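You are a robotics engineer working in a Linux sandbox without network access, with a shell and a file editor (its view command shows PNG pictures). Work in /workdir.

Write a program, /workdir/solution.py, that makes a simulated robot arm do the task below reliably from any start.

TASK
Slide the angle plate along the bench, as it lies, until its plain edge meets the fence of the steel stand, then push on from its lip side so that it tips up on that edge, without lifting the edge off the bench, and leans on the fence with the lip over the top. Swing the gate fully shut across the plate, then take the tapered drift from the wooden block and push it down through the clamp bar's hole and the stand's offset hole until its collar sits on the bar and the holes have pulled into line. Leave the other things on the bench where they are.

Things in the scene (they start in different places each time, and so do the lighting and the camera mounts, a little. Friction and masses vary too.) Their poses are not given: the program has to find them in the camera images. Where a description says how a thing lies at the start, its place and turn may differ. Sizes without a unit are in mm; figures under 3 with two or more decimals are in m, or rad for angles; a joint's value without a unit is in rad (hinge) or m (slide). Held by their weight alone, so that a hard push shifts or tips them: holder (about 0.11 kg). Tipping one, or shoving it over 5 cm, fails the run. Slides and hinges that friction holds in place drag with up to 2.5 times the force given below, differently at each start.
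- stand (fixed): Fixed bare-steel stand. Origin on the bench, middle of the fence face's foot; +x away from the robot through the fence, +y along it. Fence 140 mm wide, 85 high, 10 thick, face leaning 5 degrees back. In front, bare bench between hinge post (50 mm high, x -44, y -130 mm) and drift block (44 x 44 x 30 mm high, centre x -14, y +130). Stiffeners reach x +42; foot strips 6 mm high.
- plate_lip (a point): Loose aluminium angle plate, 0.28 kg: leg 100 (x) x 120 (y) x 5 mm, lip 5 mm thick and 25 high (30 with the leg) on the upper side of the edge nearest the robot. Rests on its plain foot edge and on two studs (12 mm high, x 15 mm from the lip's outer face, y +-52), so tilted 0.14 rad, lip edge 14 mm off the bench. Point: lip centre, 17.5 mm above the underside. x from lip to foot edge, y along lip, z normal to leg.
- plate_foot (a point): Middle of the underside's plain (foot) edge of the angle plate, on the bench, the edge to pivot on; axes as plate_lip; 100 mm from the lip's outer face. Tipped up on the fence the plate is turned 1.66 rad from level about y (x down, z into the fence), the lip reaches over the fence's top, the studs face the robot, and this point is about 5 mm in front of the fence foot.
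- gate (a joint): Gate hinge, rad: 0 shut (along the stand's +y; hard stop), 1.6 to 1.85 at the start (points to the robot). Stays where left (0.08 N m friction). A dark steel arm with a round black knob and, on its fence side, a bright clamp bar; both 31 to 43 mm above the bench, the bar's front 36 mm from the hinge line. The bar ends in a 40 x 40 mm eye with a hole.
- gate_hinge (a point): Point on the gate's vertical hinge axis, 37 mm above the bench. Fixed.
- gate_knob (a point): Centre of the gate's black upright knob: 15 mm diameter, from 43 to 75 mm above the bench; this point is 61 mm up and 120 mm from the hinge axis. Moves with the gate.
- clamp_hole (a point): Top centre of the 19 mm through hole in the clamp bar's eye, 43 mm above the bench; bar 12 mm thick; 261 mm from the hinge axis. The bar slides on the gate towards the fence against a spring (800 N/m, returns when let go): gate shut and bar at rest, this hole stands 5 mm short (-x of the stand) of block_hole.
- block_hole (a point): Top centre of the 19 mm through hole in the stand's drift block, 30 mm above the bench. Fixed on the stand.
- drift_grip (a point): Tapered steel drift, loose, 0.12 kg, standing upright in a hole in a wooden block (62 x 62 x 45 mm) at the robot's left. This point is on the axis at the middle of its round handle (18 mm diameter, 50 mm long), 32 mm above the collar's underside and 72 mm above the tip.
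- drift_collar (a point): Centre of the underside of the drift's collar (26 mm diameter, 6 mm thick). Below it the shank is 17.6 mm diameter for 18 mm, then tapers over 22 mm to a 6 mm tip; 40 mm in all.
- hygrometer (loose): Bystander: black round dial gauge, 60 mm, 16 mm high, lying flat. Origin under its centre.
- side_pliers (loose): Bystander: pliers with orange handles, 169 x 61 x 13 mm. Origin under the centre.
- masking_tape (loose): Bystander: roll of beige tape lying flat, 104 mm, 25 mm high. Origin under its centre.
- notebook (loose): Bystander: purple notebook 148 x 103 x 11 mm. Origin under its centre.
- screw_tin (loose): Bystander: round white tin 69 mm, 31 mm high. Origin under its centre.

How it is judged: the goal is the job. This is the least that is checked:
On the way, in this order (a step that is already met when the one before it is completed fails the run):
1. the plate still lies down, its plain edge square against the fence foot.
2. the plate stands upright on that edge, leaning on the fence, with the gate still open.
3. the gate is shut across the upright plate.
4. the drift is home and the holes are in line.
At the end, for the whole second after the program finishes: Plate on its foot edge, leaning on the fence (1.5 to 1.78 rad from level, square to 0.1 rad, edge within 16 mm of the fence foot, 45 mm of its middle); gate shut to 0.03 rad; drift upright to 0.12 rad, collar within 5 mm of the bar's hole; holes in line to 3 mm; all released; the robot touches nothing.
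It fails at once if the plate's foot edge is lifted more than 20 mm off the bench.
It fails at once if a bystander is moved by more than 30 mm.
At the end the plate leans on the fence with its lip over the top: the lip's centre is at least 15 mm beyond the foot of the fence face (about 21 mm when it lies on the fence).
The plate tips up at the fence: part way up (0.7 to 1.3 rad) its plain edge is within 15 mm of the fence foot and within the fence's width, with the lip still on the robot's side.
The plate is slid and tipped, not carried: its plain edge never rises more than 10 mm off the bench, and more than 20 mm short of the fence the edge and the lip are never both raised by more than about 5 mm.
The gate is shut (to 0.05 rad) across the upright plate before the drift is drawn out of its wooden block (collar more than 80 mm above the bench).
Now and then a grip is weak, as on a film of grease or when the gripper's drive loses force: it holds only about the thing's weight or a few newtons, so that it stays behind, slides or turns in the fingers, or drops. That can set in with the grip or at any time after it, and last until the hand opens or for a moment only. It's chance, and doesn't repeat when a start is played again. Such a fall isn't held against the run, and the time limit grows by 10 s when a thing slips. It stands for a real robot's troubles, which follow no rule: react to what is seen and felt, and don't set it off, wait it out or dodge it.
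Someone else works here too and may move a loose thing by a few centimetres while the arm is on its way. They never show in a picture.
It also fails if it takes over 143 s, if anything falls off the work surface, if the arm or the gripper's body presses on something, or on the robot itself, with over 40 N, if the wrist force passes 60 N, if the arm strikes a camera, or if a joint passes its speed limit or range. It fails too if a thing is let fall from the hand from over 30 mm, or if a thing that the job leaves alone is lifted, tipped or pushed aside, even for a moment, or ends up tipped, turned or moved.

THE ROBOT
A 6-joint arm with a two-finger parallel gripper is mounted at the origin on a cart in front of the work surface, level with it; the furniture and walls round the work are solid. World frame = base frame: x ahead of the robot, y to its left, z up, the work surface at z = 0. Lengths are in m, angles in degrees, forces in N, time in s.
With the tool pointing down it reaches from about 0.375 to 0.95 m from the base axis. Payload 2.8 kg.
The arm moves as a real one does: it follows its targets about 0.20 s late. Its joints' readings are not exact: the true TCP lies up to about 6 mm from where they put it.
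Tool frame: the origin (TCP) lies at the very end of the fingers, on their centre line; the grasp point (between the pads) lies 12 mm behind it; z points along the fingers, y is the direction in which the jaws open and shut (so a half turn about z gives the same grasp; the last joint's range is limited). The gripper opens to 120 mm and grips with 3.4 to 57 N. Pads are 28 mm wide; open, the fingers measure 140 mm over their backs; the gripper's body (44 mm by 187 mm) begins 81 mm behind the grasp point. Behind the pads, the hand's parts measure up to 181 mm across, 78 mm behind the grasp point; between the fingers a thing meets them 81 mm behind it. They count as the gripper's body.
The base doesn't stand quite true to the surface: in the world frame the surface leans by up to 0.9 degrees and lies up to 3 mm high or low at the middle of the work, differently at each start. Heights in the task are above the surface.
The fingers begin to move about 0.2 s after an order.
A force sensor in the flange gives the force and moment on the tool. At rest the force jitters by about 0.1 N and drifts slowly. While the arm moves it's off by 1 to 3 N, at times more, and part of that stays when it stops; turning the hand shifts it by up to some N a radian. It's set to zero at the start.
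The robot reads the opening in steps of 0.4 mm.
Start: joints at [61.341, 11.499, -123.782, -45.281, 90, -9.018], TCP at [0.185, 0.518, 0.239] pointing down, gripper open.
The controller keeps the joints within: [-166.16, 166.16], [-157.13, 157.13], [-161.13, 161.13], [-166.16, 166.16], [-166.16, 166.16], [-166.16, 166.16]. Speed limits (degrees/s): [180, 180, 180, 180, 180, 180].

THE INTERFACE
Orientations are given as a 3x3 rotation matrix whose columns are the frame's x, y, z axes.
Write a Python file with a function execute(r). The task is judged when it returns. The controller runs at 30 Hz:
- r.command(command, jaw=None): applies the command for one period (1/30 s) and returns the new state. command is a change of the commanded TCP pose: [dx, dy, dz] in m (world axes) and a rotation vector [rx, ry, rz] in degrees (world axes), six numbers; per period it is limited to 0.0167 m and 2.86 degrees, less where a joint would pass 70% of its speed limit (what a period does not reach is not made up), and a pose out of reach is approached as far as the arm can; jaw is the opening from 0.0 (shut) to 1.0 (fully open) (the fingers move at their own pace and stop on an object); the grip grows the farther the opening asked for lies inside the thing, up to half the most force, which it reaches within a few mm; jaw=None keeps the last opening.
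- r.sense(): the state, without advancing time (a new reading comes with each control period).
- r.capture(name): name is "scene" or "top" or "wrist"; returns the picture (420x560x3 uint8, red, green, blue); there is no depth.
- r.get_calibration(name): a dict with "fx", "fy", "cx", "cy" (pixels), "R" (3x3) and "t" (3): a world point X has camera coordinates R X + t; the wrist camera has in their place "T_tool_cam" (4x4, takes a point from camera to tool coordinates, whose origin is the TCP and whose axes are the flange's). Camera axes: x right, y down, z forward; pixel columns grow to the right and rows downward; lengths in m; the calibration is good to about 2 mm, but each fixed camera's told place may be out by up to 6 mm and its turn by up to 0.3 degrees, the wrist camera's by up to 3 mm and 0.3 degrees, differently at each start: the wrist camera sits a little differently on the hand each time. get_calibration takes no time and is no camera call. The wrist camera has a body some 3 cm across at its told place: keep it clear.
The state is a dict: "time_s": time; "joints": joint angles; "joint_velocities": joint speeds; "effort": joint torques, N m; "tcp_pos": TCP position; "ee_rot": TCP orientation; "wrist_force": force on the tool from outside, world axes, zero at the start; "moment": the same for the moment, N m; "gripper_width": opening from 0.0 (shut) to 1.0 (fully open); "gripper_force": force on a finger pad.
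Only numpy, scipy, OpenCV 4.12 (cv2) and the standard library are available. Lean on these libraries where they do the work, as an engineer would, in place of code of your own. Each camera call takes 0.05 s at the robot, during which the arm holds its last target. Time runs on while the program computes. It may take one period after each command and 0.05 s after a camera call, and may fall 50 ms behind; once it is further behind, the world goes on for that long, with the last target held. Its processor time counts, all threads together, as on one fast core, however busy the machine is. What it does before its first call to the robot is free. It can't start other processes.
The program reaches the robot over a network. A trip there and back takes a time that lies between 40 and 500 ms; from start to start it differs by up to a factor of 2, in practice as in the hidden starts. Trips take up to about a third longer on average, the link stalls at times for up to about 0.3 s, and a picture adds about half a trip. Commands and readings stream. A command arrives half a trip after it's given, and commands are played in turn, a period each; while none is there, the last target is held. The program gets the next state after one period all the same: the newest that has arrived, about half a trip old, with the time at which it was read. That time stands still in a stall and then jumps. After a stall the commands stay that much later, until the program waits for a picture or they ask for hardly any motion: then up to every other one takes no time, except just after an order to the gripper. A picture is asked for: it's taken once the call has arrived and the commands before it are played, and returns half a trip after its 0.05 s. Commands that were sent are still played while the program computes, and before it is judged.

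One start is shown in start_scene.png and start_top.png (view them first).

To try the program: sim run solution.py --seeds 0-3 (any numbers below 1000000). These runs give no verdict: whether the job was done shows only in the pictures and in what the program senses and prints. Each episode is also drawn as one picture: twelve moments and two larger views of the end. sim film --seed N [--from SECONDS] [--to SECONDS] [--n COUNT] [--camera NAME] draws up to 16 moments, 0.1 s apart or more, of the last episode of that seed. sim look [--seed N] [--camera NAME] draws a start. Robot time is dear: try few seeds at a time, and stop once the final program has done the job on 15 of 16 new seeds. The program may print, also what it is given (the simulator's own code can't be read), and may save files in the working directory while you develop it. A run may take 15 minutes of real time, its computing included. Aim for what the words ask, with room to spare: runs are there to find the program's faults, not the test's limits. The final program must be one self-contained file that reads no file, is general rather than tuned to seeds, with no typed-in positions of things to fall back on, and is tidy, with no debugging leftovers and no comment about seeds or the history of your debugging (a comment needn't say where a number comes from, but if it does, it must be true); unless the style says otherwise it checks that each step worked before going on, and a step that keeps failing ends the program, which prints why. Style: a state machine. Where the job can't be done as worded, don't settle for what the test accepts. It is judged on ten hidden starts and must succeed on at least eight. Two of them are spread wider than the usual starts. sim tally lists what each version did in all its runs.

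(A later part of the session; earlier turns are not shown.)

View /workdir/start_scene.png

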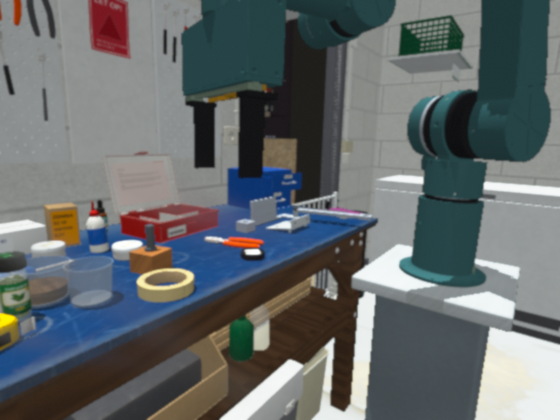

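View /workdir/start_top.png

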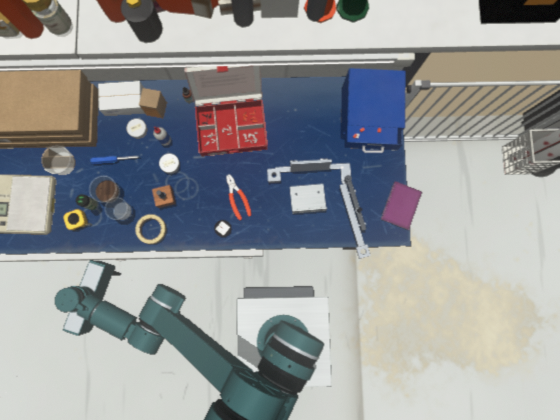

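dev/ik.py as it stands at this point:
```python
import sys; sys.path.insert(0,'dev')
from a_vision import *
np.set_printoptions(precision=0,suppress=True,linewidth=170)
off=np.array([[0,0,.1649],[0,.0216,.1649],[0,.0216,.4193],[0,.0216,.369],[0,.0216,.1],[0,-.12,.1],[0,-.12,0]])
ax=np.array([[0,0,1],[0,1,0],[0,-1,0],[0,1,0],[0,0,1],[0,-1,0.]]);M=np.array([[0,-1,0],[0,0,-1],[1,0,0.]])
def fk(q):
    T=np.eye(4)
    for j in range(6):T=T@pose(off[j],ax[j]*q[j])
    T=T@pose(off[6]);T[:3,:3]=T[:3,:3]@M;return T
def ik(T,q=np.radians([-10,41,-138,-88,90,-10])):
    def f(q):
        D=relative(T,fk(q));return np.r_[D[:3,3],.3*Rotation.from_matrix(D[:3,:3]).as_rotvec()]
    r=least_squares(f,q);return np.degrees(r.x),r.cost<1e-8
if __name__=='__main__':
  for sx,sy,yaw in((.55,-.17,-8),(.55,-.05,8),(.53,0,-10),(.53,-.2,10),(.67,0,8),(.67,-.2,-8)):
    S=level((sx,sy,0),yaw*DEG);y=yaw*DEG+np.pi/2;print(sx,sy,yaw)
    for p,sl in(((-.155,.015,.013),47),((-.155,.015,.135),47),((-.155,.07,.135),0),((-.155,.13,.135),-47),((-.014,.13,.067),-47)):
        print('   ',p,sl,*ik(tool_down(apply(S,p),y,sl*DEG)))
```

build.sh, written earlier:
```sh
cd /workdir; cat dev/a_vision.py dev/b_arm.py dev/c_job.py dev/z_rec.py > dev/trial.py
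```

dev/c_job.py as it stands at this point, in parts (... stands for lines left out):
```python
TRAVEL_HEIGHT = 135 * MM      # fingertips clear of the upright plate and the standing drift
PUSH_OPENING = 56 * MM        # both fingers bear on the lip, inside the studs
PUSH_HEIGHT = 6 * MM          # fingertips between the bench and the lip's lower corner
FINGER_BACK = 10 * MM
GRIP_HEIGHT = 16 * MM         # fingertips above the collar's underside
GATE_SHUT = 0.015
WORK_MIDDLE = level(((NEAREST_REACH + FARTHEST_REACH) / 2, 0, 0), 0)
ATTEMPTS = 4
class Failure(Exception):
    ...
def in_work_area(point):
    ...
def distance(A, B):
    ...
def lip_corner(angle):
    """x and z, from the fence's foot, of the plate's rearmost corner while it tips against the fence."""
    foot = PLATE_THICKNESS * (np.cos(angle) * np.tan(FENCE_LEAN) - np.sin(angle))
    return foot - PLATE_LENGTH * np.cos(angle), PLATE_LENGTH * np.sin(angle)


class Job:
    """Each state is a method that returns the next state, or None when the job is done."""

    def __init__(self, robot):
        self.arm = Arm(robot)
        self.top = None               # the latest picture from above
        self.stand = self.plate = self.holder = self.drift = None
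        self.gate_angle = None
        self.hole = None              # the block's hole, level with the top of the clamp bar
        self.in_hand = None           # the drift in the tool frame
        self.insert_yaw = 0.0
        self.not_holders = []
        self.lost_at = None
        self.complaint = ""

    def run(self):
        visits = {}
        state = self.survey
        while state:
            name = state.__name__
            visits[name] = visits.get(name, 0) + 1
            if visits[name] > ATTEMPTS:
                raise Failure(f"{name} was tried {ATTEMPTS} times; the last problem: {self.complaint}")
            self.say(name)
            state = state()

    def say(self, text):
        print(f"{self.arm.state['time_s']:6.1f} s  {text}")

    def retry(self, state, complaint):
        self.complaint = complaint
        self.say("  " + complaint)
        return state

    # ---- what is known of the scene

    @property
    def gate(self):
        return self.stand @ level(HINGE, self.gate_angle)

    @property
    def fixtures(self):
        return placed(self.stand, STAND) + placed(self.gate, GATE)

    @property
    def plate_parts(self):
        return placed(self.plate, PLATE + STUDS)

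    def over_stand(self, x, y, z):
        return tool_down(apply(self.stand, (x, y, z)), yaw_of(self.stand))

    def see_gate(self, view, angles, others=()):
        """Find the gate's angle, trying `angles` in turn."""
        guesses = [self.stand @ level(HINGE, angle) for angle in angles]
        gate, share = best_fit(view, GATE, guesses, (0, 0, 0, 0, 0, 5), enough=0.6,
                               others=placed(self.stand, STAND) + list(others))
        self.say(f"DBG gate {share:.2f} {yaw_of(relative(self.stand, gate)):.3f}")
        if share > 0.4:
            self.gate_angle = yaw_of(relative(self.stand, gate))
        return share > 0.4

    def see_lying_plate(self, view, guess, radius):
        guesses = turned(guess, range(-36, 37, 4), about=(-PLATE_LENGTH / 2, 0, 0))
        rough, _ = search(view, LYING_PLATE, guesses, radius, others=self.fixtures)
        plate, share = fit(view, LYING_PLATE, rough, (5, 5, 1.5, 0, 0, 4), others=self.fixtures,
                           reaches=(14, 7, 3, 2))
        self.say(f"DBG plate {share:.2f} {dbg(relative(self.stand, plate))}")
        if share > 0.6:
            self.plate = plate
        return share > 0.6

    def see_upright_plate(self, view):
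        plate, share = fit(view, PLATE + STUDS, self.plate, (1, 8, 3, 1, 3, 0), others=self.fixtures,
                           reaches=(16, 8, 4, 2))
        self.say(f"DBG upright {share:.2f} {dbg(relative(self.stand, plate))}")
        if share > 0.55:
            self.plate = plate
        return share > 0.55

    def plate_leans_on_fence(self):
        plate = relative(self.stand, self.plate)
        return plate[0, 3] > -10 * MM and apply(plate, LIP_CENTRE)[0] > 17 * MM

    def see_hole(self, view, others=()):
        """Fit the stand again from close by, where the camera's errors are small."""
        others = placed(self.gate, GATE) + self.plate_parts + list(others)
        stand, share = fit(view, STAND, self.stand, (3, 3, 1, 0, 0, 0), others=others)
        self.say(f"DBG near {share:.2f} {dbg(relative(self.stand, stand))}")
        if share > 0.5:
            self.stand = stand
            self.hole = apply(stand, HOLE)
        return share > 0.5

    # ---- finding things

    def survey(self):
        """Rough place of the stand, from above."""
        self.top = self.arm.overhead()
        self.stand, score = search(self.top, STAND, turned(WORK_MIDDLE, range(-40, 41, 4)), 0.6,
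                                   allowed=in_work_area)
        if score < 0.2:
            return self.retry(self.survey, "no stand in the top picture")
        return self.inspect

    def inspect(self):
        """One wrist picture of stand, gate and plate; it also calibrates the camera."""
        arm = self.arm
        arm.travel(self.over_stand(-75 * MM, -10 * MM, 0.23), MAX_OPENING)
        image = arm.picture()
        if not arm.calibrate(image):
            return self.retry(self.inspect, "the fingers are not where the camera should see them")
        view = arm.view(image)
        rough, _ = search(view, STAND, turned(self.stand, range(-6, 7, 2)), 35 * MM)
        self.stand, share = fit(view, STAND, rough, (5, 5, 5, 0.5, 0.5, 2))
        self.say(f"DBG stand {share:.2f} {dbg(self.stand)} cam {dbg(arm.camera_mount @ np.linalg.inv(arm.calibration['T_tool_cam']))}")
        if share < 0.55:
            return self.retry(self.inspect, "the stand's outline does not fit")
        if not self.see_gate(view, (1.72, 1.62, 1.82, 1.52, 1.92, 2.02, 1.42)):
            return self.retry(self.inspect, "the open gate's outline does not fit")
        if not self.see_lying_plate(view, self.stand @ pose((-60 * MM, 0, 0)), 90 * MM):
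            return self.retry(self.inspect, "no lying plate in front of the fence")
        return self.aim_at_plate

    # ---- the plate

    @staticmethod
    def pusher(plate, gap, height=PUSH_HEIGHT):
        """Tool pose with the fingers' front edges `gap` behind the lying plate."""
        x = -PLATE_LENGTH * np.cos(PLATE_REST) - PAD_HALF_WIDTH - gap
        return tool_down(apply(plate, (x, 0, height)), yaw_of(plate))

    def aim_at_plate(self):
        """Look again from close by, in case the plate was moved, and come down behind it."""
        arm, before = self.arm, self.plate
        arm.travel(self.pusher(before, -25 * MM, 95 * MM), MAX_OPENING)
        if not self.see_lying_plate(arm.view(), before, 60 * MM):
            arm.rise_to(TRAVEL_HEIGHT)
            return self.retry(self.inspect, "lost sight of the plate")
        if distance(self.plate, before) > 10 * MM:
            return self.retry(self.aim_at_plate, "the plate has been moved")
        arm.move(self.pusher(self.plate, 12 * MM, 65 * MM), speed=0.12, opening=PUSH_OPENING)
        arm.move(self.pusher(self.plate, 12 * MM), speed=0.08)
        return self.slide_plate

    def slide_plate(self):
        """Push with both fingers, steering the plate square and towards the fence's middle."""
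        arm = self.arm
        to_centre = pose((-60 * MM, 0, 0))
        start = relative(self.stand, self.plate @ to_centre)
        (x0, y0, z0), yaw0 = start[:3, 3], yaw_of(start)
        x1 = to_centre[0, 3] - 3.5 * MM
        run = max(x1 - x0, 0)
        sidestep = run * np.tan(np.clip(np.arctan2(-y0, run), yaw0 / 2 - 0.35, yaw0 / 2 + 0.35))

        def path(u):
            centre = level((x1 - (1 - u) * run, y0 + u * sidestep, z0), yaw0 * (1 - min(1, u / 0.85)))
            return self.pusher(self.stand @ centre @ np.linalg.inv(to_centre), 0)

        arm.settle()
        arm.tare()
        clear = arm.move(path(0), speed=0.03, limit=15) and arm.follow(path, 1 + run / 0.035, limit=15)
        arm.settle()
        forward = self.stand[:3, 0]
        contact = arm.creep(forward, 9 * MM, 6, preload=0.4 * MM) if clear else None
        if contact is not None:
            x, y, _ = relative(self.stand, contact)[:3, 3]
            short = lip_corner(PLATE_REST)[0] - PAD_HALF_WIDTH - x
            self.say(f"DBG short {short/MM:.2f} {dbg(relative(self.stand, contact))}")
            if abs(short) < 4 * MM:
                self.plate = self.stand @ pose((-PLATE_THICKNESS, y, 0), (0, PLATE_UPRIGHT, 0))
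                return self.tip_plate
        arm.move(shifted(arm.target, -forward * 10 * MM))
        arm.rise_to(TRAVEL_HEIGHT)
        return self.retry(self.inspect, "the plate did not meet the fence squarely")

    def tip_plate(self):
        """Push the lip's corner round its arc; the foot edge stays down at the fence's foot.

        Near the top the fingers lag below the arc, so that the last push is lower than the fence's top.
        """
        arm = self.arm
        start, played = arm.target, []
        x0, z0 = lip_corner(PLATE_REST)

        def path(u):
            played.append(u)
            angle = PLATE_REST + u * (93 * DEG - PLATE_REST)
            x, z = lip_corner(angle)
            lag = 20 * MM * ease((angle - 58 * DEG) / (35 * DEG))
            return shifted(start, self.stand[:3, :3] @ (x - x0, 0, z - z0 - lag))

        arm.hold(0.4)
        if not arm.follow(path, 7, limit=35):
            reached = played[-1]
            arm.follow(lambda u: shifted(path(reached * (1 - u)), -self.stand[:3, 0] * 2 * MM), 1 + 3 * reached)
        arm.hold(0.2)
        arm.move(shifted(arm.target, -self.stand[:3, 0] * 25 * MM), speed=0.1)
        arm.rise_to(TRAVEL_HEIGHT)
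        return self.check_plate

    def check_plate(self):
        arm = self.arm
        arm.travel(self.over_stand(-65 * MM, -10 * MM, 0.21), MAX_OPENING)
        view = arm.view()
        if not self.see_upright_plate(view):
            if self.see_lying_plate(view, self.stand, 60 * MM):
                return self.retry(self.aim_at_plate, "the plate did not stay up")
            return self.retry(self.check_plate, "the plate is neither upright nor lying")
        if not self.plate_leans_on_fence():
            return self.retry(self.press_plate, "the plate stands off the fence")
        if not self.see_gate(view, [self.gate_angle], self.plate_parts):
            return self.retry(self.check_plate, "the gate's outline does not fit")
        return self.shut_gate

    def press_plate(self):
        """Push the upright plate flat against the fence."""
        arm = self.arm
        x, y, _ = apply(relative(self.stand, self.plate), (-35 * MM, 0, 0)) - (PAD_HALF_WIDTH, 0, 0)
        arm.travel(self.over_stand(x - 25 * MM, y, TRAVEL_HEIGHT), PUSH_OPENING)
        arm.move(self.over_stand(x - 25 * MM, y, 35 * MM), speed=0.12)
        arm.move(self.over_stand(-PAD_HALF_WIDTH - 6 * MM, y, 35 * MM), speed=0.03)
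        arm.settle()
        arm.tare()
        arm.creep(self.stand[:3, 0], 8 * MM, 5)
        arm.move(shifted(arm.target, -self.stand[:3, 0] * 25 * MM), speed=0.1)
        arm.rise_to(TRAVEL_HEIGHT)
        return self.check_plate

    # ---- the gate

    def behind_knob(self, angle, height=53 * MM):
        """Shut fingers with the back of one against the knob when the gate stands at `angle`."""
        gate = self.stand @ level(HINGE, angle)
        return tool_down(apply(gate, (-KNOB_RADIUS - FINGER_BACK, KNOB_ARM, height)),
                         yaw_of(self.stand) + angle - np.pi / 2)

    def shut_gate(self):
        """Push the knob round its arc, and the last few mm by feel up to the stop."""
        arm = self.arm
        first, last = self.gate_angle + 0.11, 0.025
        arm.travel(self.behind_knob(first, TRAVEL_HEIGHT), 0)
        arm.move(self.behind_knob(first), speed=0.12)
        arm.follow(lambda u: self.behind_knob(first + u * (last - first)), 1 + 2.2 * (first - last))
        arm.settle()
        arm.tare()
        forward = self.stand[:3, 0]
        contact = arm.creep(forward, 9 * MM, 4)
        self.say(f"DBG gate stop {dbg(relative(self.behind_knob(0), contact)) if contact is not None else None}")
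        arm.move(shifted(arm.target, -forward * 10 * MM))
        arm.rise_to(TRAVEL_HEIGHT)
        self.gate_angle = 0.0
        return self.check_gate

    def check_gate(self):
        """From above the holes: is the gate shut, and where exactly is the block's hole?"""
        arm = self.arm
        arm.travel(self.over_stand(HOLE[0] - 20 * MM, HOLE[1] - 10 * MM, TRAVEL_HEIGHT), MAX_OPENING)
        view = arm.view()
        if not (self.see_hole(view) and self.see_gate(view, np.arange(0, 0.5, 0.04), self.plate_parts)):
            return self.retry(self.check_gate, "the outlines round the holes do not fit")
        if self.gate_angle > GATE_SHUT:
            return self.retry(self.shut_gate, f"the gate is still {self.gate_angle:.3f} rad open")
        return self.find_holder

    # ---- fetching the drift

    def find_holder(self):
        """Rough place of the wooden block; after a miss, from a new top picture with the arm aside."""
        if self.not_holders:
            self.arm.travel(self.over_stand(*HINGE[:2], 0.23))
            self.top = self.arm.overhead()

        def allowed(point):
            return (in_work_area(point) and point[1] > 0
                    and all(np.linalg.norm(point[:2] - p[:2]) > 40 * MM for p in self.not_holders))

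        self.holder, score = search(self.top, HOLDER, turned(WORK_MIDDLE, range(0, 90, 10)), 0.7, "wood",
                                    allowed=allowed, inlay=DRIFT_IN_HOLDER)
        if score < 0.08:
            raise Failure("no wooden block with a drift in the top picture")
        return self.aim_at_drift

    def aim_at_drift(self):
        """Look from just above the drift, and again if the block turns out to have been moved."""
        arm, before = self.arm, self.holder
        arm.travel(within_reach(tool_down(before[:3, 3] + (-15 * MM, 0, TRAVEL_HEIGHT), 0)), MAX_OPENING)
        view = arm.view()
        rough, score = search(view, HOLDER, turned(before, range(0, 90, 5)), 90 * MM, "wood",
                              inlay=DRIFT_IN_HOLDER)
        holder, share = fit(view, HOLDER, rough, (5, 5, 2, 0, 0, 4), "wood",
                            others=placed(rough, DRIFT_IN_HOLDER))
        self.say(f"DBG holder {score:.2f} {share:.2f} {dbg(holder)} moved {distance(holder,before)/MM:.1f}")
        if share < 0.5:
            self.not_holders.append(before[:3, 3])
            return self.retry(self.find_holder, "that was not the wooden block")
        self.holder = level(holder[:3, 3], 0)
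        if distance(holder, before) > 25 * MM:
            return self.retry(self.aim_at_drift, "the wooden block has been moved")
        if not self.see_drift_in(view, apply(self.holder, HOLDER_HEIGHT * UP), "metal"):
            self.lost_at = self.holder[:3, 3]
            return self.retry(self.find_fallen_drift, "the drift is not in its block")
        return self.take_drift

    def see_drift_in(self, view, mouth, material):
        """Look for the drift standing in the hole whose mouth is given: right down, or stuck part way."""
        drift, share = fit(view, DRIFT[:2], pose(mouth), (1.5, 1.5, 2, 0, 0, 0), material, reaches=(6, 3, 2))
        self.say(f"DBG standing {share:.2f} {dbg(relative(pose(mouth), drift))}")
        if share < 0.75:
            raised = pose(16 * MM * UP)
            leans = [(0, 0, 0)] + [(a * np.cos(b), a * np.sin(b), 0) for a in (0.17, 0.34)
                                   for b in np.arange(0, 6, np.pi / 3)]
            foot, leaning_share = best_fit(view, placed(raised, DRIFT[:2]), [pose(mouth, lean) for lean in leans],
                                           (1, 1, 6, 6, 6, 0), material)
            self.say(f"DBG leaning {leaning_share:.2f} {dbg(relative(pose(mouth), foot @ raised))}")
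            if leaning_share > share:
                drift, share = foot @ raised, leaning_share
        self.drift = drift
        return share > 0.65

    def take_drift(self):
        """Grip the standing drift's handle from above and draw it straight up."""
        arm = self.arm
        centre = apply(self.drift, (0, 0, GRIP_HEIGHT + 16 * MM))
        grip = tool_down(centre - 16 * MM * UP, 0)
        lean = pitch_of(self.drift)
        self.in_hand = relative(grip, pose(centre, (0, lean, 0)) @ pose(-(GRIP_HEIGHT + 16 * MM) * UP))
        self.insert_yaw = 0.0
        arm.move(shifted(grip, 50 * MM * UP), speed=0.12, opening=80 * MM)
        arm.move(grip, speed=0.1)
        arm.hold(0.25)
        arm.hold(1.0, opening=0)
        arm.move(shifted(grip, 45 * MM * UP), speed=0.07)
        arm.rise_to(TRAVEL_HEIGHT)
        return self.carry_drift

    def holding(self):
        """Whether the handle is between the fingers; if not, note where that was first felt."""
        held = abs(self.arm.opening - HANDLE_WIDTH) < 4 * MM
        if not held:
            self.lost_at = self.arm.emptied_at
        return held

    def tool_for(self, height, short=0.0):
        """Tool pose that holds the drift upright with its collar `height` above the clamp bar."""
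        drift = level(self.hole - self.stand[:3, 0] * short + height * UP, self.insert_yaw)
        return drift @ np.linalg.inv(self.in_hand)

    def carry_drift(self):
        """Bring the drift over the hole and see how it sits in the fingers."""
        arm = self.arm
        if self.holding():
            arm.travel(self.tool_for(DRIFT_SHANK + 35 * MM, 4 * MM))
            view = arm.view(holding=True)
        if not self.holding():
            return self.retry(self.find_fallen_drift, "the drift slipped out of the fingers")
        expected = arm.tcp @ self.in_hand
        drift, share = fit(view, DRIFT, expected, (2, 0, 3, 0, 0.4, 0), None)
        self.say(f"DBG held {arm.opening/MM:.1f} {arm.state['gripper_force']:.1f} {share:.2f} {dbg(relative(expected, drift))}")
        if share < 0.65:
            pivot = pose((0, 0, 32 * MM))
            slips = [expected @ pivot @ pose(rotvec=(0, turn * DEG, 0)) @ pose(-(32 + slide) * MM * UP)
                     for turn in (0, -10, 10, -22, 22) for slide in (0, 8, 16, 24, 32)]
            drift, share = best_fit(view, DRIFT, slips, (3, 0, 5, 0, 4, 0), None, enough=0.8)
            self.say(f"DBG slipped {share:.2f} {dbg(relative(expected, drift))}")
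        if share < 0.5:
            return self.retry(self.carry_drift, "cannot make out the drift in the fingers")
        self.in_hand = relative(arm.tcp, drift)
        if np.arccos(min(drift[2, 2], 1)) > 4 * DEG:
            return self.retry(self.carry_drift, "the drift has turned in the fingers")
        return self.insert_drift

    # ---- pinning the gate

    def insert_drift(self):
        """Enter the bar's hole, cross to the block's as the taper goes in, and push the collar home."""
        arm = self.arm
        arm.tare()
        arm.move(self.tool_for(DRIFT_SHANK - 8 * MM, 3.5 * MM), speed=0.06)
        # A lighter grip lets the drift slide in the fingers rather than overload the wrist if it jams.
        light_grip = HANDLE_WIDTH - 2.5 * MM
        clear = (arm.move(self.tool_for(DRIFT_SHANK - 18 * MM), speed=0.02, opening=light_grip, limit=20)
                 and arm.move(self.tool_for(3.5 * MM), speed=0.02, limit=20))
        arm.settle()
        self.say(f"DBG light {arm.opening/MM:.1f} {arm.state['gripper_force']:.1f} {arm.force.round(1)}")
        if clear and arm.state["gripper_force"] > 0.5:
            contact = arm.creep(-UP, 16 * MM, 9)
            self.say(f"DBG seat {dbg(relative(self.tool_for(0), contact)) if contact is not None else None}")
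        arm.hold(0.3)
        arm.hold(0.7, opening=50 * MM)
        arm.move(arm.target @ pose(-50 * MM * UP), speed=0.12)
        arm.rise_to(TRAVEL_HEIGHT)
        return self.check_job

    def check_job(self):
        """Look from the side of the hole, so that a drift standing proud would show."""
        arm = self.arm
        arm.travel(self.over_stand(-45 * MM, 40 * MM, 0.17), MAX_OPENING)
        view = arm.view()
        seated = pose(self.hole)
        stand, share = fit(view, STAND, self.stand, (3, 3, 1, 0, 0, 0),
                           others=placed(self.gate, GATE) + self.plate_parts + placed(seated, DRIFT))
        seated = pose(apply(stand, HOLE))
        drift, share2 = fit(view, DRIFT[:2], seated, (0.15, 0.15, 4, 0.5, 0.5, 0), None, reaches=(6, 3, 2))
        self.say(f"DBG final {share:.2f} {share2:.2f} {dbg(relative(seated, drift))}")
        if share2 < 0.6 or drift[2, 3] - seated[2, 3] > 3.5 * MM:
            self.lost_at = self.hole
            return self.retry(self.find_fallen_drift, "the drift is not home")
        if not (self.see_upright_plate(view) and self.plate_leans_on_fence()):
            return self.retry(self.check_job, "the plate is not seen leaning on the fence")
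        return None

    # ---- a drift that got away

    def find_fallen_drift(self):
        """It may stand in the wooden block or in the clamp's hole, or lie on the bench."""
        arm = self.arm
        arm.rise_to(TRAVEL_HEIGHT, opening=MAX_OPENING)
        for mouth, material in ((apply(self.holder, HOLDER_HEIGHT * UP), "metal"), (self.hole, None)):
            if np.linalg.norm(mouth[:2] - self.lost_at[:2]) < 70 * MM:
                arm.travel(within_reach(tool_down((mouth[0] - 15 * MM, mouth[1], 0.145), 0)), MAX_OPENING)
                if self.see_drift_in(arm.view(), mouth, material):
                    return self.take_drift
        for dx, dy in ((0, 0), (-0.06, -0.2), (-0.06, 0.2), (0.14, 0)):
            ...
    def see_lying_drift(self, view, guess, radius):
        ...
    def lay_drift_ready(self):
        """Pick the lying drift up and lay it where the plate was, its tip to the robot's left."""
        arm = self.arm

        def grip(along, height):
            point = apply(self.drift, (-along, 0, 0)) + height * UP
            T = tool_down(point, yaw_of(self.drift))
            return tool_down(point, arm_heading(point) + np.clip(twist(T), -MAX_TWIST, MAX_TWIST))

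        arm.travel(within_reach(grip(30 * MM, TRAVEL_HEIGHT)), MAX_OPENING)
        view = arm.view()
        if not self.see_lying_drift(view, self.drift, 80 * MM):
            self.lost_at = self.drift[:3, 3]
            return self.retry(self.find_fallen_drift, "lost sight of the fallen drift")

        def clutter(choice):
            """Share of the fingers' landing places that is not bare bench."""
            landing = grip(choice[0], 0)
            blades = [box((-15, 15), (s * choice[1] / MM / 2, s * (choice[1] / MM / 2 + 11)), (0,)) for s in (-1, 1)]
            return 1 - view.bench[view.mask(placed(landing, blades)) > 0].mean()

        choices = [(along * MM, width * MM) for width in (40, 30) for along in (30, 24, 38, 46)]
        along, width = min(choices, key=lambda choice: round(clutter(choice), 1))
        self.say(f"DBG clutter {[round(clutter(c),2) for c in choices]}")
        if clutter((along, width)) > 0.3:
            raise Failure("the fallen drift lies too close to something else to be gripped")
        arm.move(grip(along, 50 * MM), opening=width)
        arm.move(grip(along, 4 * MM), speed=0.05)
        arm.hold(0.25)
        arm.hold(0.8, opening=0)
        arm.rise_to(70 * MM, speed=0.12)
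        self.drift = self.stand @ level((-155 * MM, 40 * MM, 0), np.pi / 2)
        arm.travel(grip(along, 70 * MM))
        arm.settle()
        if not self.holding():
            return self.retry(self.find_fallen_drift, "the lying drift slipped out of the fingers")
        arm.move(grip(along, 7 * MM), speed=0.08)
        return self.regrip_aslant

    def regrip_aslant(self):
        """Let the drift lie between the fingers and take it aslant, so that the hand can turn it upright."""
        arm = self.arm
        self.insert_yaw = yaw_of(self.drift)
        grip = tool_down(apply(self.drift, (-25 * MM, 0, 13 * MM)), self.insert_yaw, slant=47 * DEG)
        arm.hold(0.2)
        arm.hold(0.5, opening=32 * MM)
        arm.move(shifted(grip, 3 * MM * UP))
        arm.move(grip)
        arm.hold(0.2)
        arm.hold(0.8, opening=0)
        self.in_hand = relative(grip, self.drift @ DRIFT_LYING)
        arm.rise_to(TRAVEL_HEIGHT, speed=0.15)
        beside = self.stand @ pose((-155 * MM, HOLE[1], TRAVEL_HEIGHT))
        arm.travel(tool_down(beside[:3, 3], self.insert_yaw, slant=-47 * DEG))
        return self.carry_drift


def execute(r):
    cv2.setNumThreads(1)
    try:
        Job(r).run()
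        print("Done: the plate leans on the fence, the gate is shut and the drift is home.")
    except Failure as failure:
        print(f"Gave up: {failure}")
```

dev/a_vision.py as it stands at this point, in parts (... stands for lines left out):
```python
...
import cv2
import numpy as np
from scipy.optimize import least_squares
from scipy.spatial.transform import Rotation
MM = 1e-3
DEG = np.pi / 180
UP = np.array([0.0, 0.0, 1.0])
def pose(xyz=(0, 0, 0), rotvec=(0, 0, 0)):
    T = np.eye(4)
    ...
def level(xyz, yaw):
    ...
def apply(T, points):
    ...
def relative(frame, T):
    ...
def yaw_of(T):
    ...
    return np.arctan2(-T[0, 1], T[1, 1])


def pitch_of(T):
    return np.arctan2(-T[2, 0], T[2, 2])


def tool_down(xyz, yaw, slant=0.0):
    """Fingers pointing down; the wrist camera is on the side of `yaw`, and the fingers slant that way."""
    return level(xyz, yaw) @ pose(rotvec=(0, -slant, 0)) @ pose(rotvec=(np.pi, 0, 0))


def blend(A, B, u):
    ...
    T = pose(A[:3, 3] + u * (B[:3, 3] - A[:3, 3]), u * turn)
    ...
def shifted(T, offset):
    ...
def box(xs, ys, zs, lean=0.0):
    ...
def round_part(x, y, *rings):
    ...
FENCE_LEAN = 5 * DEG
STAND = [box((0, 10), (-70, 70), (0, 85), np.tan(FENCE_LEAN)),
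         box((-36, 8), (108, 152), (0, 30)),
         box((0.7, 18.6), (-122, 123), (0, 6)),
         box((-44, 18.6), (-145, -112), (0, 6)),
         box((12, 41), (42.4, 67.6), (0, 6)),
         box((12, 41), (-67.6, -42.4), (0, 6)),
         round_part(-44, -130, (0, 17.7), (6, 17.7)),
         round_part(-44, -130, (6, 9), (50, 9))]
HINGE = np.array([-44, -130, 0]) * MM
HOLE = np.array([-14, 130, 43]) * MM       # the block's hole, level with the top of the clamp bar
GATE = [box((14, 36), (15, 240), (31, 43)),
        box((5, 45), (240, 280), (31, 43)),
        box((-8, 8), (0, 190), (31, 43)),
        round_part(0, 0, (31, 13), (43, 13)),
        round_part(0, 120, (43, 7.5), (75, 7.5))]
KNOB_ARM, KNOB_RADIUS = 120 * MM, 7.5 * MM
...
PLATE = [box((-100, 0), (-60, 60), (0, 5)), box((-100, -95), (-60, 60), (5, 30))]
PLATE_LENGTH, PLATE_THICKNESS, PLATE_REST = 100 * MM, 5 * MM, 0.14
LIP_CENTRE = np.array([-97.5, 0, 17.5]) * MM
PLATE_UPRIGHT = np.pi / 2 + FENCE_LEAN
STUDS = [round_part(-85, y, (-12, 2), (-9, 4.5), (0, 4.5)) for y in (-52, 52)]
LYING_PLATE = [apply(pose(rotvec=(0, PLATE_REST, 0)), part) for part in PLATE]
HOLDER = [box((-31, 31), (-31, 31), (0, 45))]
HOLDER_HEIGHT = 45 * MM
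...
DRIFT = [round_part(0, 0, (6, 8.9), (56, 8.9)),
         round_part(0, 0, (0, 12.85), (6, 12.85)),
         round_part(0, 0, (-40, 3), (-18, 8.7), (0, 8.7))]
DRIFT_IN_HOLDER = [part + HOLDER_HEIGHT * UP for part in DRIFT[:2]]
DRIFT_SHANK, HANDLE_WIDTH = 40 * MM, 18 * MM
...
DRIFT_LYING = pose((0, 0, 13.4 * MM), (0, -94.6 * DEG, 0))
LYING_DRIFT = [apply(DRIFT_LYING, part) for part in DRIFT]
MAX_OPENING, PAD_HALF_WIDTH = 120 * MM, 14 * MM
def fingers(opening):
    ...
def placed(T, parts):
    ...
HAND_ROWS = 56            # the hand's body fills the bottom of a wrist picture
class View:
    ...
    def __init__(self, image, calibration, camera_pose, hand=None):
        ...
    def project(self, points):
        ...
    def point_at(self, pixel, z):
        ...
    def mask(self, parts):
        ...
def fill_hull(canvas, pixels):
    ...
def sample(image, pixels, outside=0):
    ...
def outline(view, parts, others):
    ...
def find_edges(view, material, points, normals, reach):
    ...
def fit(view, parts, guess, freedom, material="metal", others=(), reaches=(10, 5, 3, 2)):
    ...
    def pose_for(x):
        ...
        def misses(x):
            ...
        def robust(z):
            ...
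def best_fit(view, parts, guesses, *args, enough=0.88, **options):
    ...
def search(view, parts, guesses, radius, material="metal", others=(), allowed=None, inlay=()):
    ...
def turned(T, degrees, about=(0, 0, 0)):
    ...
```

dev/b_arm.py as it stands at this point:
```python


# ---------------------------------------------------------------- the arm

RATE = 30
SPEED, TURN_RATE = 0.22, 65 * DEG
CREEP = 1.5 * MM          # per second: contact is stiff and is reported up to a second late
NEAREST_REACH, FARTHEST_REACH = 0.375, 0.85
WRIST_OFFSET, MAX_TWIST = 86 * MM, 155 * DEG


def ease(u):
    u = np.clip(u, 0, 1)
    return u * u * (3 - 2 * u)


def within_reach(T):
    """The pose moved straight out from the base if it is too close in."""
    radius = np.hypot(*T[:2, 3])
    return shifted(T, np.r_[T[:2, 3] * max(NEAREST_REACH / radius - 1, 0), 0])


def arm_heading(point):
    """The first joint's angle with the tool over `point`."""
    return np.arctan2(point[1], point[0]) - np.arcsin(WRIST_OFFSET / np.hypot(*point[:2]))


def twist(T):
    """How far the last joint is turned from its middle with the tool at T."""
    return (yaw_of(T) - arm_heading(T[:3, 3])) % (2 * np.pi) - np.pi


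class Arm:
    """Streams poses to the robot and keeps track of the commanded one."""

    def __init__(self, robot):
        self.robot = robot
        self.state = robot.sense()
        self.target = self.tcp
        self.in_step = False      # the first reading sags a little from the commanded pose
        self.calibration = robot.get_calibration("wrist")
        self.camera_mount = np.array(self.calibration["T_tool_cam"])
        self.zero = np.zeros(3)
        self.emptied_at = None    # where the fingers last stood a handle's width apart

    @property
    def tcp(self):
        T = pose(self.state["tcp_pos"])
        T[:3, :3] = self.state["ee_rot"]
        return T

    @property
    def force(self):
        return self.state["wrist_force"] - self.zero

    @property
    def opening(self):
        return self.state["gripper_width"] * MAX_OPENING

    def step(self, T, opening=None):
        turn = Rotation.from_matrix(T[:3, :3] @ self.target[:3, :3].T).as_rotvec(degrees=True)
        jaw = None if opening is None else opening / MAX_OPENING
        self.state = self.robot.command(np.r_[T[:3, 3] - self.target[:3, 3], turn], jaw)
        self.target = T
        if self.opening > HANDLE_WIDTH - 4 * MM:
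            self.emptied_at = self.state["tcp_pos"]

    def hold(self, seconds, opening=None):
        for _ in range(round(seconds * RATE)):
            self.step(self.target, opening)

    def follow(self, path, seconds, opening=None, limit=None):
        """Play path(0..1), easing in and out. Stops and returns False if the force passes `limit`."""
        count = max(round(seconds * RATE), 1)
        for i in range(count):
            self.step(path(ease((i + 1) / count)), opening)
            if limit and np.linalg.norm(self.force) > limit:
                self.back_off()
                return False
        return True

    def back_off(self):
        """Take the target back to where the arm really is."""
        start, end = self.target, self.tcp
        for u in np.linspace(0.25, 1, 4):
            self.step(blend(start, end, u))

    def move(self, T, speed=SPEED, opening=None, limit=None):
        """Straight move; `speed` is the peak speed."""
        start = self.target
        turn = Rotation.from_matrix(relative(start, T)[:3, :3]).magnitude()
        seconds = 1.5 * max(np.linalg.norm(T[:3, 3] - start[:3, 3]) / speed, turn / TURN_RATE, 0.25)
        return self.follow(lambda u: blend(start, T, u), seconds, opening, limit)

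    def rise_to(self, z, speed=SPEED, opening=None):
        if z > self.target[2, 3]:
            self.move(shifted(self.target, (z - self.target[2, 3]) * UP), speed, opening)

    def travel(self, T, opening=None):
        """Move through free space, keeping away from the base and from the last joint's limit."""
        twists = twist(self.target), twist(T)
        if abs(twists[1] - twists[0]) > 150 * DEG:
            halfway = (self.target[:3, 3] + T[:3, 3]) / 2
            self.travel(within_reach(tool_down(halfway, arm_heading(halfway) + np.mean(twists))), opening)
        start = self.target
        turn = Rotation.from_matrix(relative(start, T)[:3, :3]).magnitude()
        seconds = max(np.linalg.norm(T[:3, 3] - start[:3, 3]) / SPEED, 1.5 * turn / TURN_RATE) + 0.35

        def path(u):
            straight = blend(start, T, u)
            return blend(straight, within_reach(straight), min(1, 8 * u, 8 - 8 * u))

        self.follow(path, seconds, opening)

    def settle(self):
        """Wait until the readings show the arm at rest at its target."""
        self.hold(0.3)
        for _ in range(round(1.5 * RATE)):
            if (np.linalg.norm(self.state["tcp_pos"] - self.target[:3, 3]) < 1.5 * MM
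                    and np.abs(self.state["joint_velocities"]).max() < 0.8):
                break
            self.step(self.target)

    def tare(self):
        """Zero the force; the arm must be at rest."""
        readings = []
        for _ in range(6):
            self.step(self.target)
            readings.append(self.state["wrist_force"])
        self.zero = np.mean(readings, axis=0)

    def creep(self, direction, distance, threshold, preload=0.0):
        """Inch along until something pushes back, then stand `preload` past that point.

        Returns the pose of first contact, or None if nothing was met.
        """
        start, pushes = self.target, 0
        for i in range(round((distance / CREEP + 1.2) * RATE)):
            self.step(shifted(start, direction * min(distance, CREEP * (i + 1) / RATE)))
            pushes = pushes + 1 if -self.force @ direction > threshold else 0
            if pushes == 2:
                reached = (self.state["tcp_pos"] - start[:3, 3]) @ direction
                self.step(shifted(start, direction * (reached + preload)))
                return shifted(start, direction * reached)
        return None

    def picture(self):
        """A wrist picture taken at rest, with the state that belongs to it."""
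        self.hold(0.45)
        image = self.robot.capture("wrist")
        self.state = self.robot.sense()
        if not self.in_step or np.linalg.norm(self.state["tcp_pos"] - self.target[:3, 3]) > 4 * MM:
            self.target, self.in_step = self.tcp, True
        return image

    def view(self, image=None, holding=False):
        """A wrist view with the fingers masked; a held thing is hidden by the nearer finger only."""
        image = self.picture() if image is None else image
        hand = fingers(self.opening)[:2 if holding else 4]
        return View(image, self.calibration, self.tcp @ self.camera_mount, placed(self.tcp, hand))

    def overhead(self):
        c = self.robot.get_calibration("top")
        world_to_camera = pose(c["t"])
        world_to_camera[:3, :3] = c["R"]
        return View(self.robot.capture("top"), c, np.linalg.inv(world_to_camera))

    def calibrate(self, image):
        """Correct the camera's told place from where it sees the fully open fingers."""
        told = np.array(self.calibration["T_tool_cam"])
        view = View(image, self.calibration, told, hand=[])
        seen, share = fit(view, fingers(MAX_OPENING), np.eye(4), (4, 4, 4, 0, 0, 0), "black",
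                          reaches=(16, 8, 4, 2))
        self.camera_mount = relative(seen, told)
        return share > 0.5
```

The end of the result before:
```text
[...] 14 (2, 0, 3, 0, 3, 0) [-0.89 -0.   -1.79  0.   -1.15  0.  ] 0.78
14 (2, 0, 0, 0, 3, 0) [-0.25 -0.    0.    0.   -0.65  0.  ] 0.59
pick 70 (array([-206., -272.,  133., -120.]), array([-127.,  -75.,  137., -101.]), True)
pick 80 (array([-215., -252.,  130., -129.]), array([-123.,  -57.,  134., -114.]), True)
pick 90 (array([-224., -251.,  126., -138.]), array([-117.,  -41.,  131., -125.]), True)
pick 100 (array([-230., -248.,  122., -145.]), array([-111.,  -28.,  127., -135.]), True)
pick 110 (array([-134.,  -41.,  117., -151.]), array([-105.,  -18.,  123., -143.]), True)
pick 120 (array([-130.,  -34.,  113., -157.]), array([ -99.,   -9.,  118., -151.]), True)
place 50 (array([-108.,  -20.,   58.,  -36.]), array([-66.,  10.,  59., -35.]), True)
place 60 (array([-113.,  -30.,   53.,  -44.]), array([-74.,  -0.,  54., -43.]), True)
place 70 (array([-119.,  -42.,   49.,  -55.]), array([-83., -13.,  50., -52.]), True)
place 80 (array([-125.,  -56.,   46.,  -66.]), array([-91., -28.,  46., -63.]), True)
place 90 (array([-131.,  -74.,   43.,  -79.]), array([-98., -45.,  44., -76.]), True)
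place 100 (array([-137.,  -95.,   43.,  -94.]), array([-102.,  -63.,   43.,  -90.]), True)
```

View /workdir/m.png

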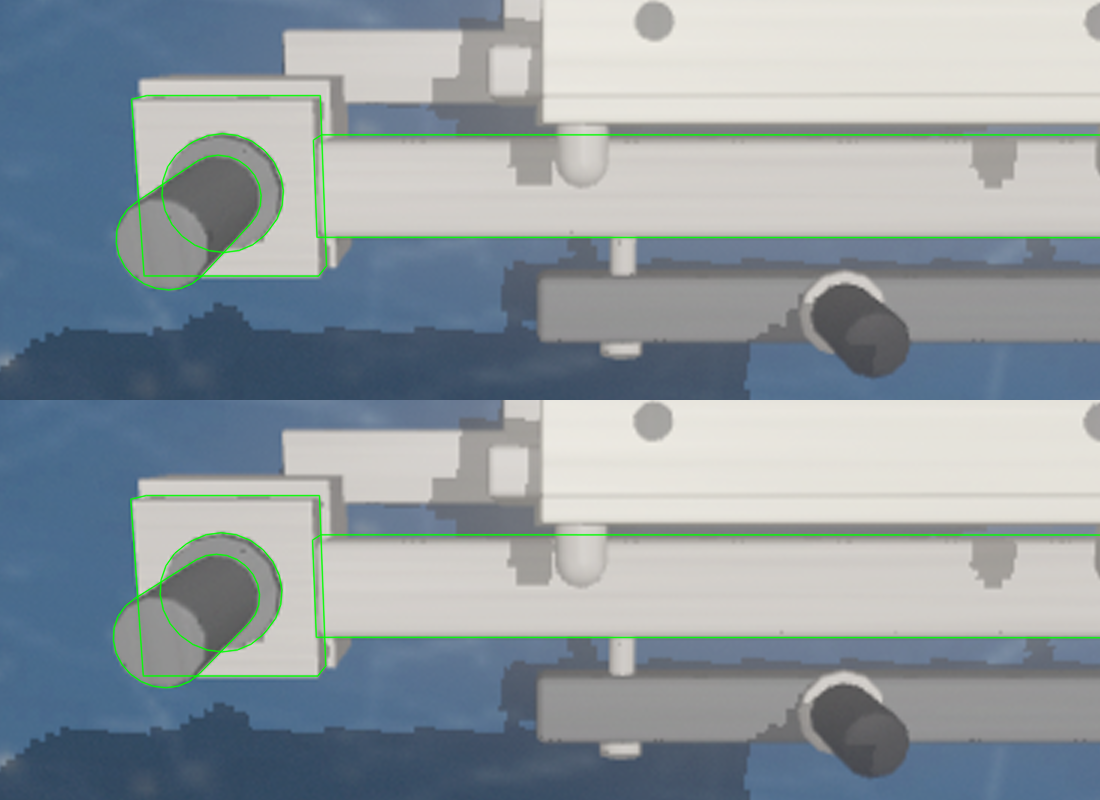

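```bash
cd /workdir; cat > dev/ik2.py <<'E'
import sys; sys.path.insert(0,'dev')
from ik import *
def rng(Ts):
    R=[ik(T) for T in Ts];Q=np.array([r[0] for r in R]);return Q.min(0)[2:],Q.max(0)[2:],all(r[1] for r in R)
St=[level((x,y,0),a*DEG) for x in(.53,.67) for y in(-.22,0.02) for a in(-10,10)]
az=lambda p:np.arctan2(p[1],p[0])
for sl in(30,35):
  for o in(90,100,110):
    print('pick',sl,o,rng([tool_down(p:=apply(S,(-.15,.015,z)),az(p)+o*DEG,sl*DEG) for S in St for z in(.013,.08)]),
       rng([tool_down(p:=apply(S,(-.15,.015,z)),yaw_of(S)+o*DEG,sl*DEG) for S in St for z in(.013,.08)]))
  for o in(70,80,85,90):
    print('place',o,rng([tool_down(p:=apply(S,(-.014,.13,z)),az(p)+o*DEG,(sl-94.6)*DEG) for S in St for z in(.06,.15)]))
E
python3 dev/ik2.py
```

```text
pick 30 90 (array([-152.,  -88.,  116., -124.]), array([-122.,  -57.,  118., -113.]), True) (array([-158., -114.,  104., -154.]), array([-109.,  -31.,  120.,  -97.]), True)
pick 30 100 (array([-148.,  -77.,  113., -132.]), array([-118.,  -48.,  116., -123.]), True) (array([-154.,  -99.,  101., -161.]), array([-106.,  -26.,  119., -108.]), True)
pick 30 110 (array([-145.,  -68.,  110., -141.]), array([-115.,  -40.,  113., -133.]), True) (array([-150.,  -86.,   97., -168.]), array([-103.,  -22.,  117., -118.]), True)
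place 70 (array([-107.,  -13.,   38.,  -38.]), array([-68.,  14.,  40., -35.]), True)
place 80 (array([-116.,  -30.,   32.,  -50.]), array([-82.,  -5.,  34., -45.]), True)
place 85 (array([-121.,  -40.,   29.,  -58.]), array([-88., -17.,  31., -52.]), True)
place 90 (array([-126.,  -53.,   27.,  -67.]), array([-93., -31.,  29., -59.]), True)
pick 35 90 (array([-150.,  -81.,  119., -128.]), array([-121.,  -53.,  122., -116.]), True) (array([-157., -110.,  106., -156.]), array([-106.,  -24.,  125., -100.]), True)
pick 35 100 (array([-146.,  -69.,  116., -136.]), array([-116.,  -43.,  119., -126.]), True) (array([-153.,  -93.,  102., -163.]), array([-102.,  -18.,  123., -111.]), True)
pick 35 110 (array([-142.,  -60.,  113., -144.]), array([-112.,  -34.,  116., -135.]), True) (array([-148.,  -79.,   98., -169.]), array([ -99.,  -14.,  121., -122.]), True)
place 70 (array([-111.,  -22.,   40.,  -44.]), array([-73.,   5.,  42., -41.]), True)
place 80 (array([-119.,  -39.,   35.,  -56.]), array([-85., -13.,  37., -51.]), True)
place 85 (array([-123.,  -49.,   33.,  -63.]), array([-90., -24.,  35., -58.]), True)
place 90 (array([-128.,  -61.,   32.,  -71.]), array([-95., -36.,  33., -65.]), True)
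```

```bash
cd /workdir; python3 - <<'E'
s=open('dev/c_job.py').read()
def rep(a,b):
    global s
    assert a in s,a
    s=s.replace(a,b)
rep('''        if share > 0.4:
            self.gate_angle = yaw_of(relative(self.stand, gate))
        return share > 0.4''','''        if share > 0.3:
            self.gate_angle = yaw_of(relative(self.stand, gate))
        return share > 0.3''')
rep("fit(view, DRIFT[:2], pose(mouth), (1.5, 1.5, 2, 0, 0, 0), material, reaches=(6, 3, 2))","fit(view, DRIFT[:2], pose(mouth), (1.5, 1.5, 0, 2, 2, 0), material, reaches=(8, 4, 2))")
rep("fit(view, DRIFT, expected, (2, 0, 3, 0, 0.4, 0), None)","fit(view, DRIFT, expected, (2, 0, 3, 0, 1.5, 0), None)")
a=s.index("    def check_job"); b=s.index("    # ---- a drift that got away")
s=s[:a]+'''    def check_job(self):
        """Look from beside the hole, so that a drift standing proud would show."""
        arm = self.arm
        arm.travel(self.over_stand(-45 * MM, 40 * MM, 0.17), MAX_OPENING)
        view = arm.view()
        if not self.see_hole(view, others=placed(pose(self.hole), DRIFT)):
            return self.retry(self.check_job, "the outlines round the holes do not fit")
        seated = self.stand @ pose(HOLE)
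        drift, share = fit(view, DRIFT[:2], seated, (1.5, 0.3, 4, 3, 3, 0), None, reaches=(8, 4, 2))
        self.say(f"DBG final {share:.2f} {dbg(relative(seated, drift))}")
        if share < 0.6 or drift[2, 3] - seated[2, 3] > 3.5 * MM or lean_of(relative(seated, drift)) > 0.1:
            self.lost_at = self.hole
            return self.retry(self.find_fallen_drift, "the drift is not home")
        shut = self.stand @ level(HINGE, 0)
        others = placed(self.stand, STAND) + placed(shut, GATE[2:]) + placed(drift, DRIFT)
        bar, share = fit(view, GATE[:2], shut @ pose((HOLE_OFFSET / 2, 0, 0)), (3, 0, 0, 0, 0, 0),
                         others=others + self.plate_parts)
        self.say(f"DBG bar {share:.2f} {dbg(relative(shut, bar))}")
        if share < 0.5 or relative(shut, bar)[0, 3] < HOLE_OFFSET - 3 * MM:
            return self.retry(self.check_job, "the holes are not seen to be in line")
        if not (self.see_upright_plate(view, others + placed(bar, GATE[:2])) and self.plate_leans_on_fence()):
            return self.retry(self.check_job, "the plate is not seen leaning on the fence")
        return None

'''+s[b:]
rep('''    def see_upright_plate(self, view):
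        plate, share = fit(view, PLATE + STUDS, self.plate, (1, 8, 3, 1, 3, 0), others=self.fixtures,''','''    def see_upright_plate(self, view, others):
        plate, share = fit(view, PLATE + STUDS, self.plate, (1, 8, 3, 1, 3, 0), others=others,''')
rep("if not self.see_upright_plate(view):","if not self.see_upright_plate(view, self.fixtures):")
rep('''        if share > 0.55:
            self.plate = plate
        return share > 0.55''','''        if share > 0.5:
            self.plate = plate
        return share > 0.5''')
rep("if np.arccos(min(drift[2, 2], 1)) > 4 * DEG:","if lean_of(drift) > 5 * DEG:")
rep("        self.drift = self.stand @ level((-155 * MM, 40 * MM, 0), np.pi / 2)\n","        spot = apply(self.stand, (-155 * MM, 35 * MM, 0))\n        self.drift = level(spot, bearing(spot) + 100 * DEG)\n")
a=s.index("        self.insert_yaw = yaw_of(self.drift)"); b=s.index("def execute")
s=s[:a]+'''        grip = tool_down(apply(self.drift, (-27 * MM, 0, 10 * MM)), yaw_of(self.drift), slant=32 * DEG)
        arm.hold(0.2)
        arm.hold(0.5, opening=32 * MM)
        arm.move(shifted(grip, 4 * MM * UP))
        arm.move(grip)
        arm.hold(0.2)
        arm.hold(0.8, opening=0)
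        self.in_hand = relative(grip, self.drift @ DRIFT_LYING)
        self.insert_yaw = bearing(self.hole) + 82 * DEG
        arm.rise_to(TRAVEL_HEIGHT, speed=0.15)
        return self.carry_drift


'''+s[b:]
rep("light_grip = HANDLE_WIDTH - 2.5 * MM","light_grip = HANDLE_WIDTH - 1.3 * MM")
open('dev/c_job.py','w').write(s)
s=open('dev/a_vision.py').read()
rep("def tool_down(",'''def lean_of(T):
    return np.arccos(min(T[2, 2], 1))


def bearing(point):
    return np.arctan2(point[1], point[0])


def tool_down(''')
rep("KNOB_ARM,","HOLE_OFFSET = 5 * MM      # of the bar's hole from the block's, with the bar at rest\nKNOB_ARM,")
open('dev/a_vision.py','w').write(s)
s=open('dev/b_arm.py').read()
rep("np.arctan2(point[1], point[0])","bearing(point)")
open('dev/b_arm.py','w').write(s)
E
cat > dev/drop_hook.py <<'E'

# development only: let the drift go part way through its first carry; optionally skip the plate
_carry=Job.carry_drift
def carry_drift(self):
    if not hasattr(self,'dropped'):
        self.dropped=True; arm=self.arm
        if GRIPMAP:
            for o in(15,16,16.4,16.7,17.0):
                arm.hold(1.1,o*MM); print(o,arm.opening/MM,arm.state['gripper_force'])
            arm.hold(.5,0)
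        u=FRAC[int(abs(self.stand[0,3])*1e6)%len(FRAC)]; print('drop at',u)
        A=arm.target;B=self.tool_for(DRIFT_SHANK+35*MM,4*MM);n=int(30*(np.linalg.norm(A[:3,3]-B[:3,3])/SPEED+.35))
        for i in range(n):
            w=ease((i+1)/n); arm.step(blend(A,B,w),(19.5*MM if w>=u and not getattr(self,'k',0)>12 else 0))
            if w>=u: self.k=getattr(self,'k',0)+1
        while self.k<=12: arm.step(B,19.5*MM); self.k+=1
        arm.hold(1.2,0)
    return _carry(self)
Job.carry_drift=carry_drift
E
sh dev/build.sh; (cat dev/trial.py; echo "GRIPMAP=True;FRAC=[.4]"; cat dev/drop_hook.py) > dev/trial_drop.py; sim run dev/trial_drop.py --seeds 5
```

```text
seed 5: ran (95.88 s, 1.89 s of it while the program computed)
  peaks (forces smoothed over 0.04 s; joint_speed as a share of its limit): {'wrist_N': 14.06, 'joint_speed': 0.42}
  printed:
    /workdir/data/run_41648.pkl
       0.0 s  survey
       0.0 s  inspect
       5.6 s  DBG stand 0.94 [566.8, -149.1, -5.3, -0.2, 0.3, -3.1] cam [-2.8, -1.1, -1.1, 0.0, 0.0, -0.0]
       5.6 s  DBG gate 0.42 1.612
       5.6 s  DBG plate 1.00 [-74.1, -2.8, 0.5, -0.0, 0.0, -10.2]
       5.6 s  aim_at_plate
       8.0 s  DBG plate 1.00 [-75.9, -2.2, -0.6, -0.0, 0.0, -10.3]
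       9.9 s  slide_plate
      18.5 s  DBG short -0.49 [-112.8, 0.0, 5.4, -179.8, -0.0, -0.5]
      18.5 s  tip_plate
      26.9 s  check_plate
      28.7 s  DBG upright 0.99 [-5.6, 0.3, -0.0, 0.1, 95.2, -0.1]
      28.7 s  DBG gate 0.48 1.612
      28.7 s  shut_gate
      39.7 s  DBG gate stop [0.5, -0.4, 0.0, 0.0, 0.0, -1.4]
      40.6 s  check_gate
      44.0 s  DBG near 0.92 [0.0, -0.6, -0.5, -0.0, 0.0, 0.0]
      44.0 s  DBG gate 0.77 0.002
      44.0 s  find_holder
      44.0 s  aim_at_drift
      46.6 s  DBG holder 0.26 1.00 [458.9, 202.6, -1.2, 0.0, 0.0, 94.8] moved 8.5
      46.6 s  DBG standing 1.00 [-0.1, -0.2, 0.0, -0.1, 1.4, 0.0]
      46.6 s  take_drift
      50.4 s  carry_drift
    15 17.192538307794802 28.48320834338665
    16 17.192538307794802 28.48316819407046
    16.4 17.192538307794802 28.48325124476105
    16.7 17.192538307794802 27.97718476038426
    17.0 17.56628914057295 20.37973791360855
    drop at 0.4
      59.0 s    the drift slipped out of the fingers
      59.0 s  find_fallen_drift
      60.7 s  DBG standing 0.27 [1.5, -0.9, 0.0, 1.4, -3.4, 0.0]
      60.7 s  DBG leaning 0.48 [4.4, 1.7, 13.5, -5.6, 9.2, 0.0]
      63.3 s  DBG lying 0.37 1.00 [519.7, 59.2, -5.2, 0.5, -0.4, 109.5]
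      63.3 s  lay_drift_ready
      67.4 s  DBG lying 0.42 1.00 [519.0, 59.2, -3.8, 1.3, -0.9, 109.8]
      67.4 s  DBG clutter [np.float64(0.0), np.float64(0.0), np.float64(0.0), np.float64(0.0), np.float64(0.0), np.float64(0.0), np.float64(0.0), np.float64(0.0)]
      74.5 s  regrip_aslant
      78.6 s  carry_drift
      82.1 s  DBG held 17.2 28.5 0.83 [-1.5, -0.0, -1.7, 0.0, 0.4, -0.0]
      82.1 s  insert_drift
      86.0 s  DBG light 17.2 21.9 [ 0.  -1.2  0.7]
      88.6 s  DBG seat [-1.5, 0.0, -0.8, 0.0, 0.0, 0.0]
      90.6 s  check_job
      94.2 s  DBG near 0.94 [0.2, 0.9, 0.2, -0.0, 0.0, 0.0]
      94.2 s  DBG final 1.00 [-2.0, -0.1, -1.7, 1.7, -1.4, 0.0]
      94.2 s  DBG bar 0.95 [3.0, 0.0, -0.0, -0.0, 0.0, 0.0]
      94.2 s  DBG upright 0.99 [-5.6, 0.6, 0.6, 0.1, 95.3, -0.1]
    Done: the plate leans on the fence, the gate is shut and the drift is home.
seed 5 drawn, picture: /workdir/pics/film_8_5.png
1 run
```

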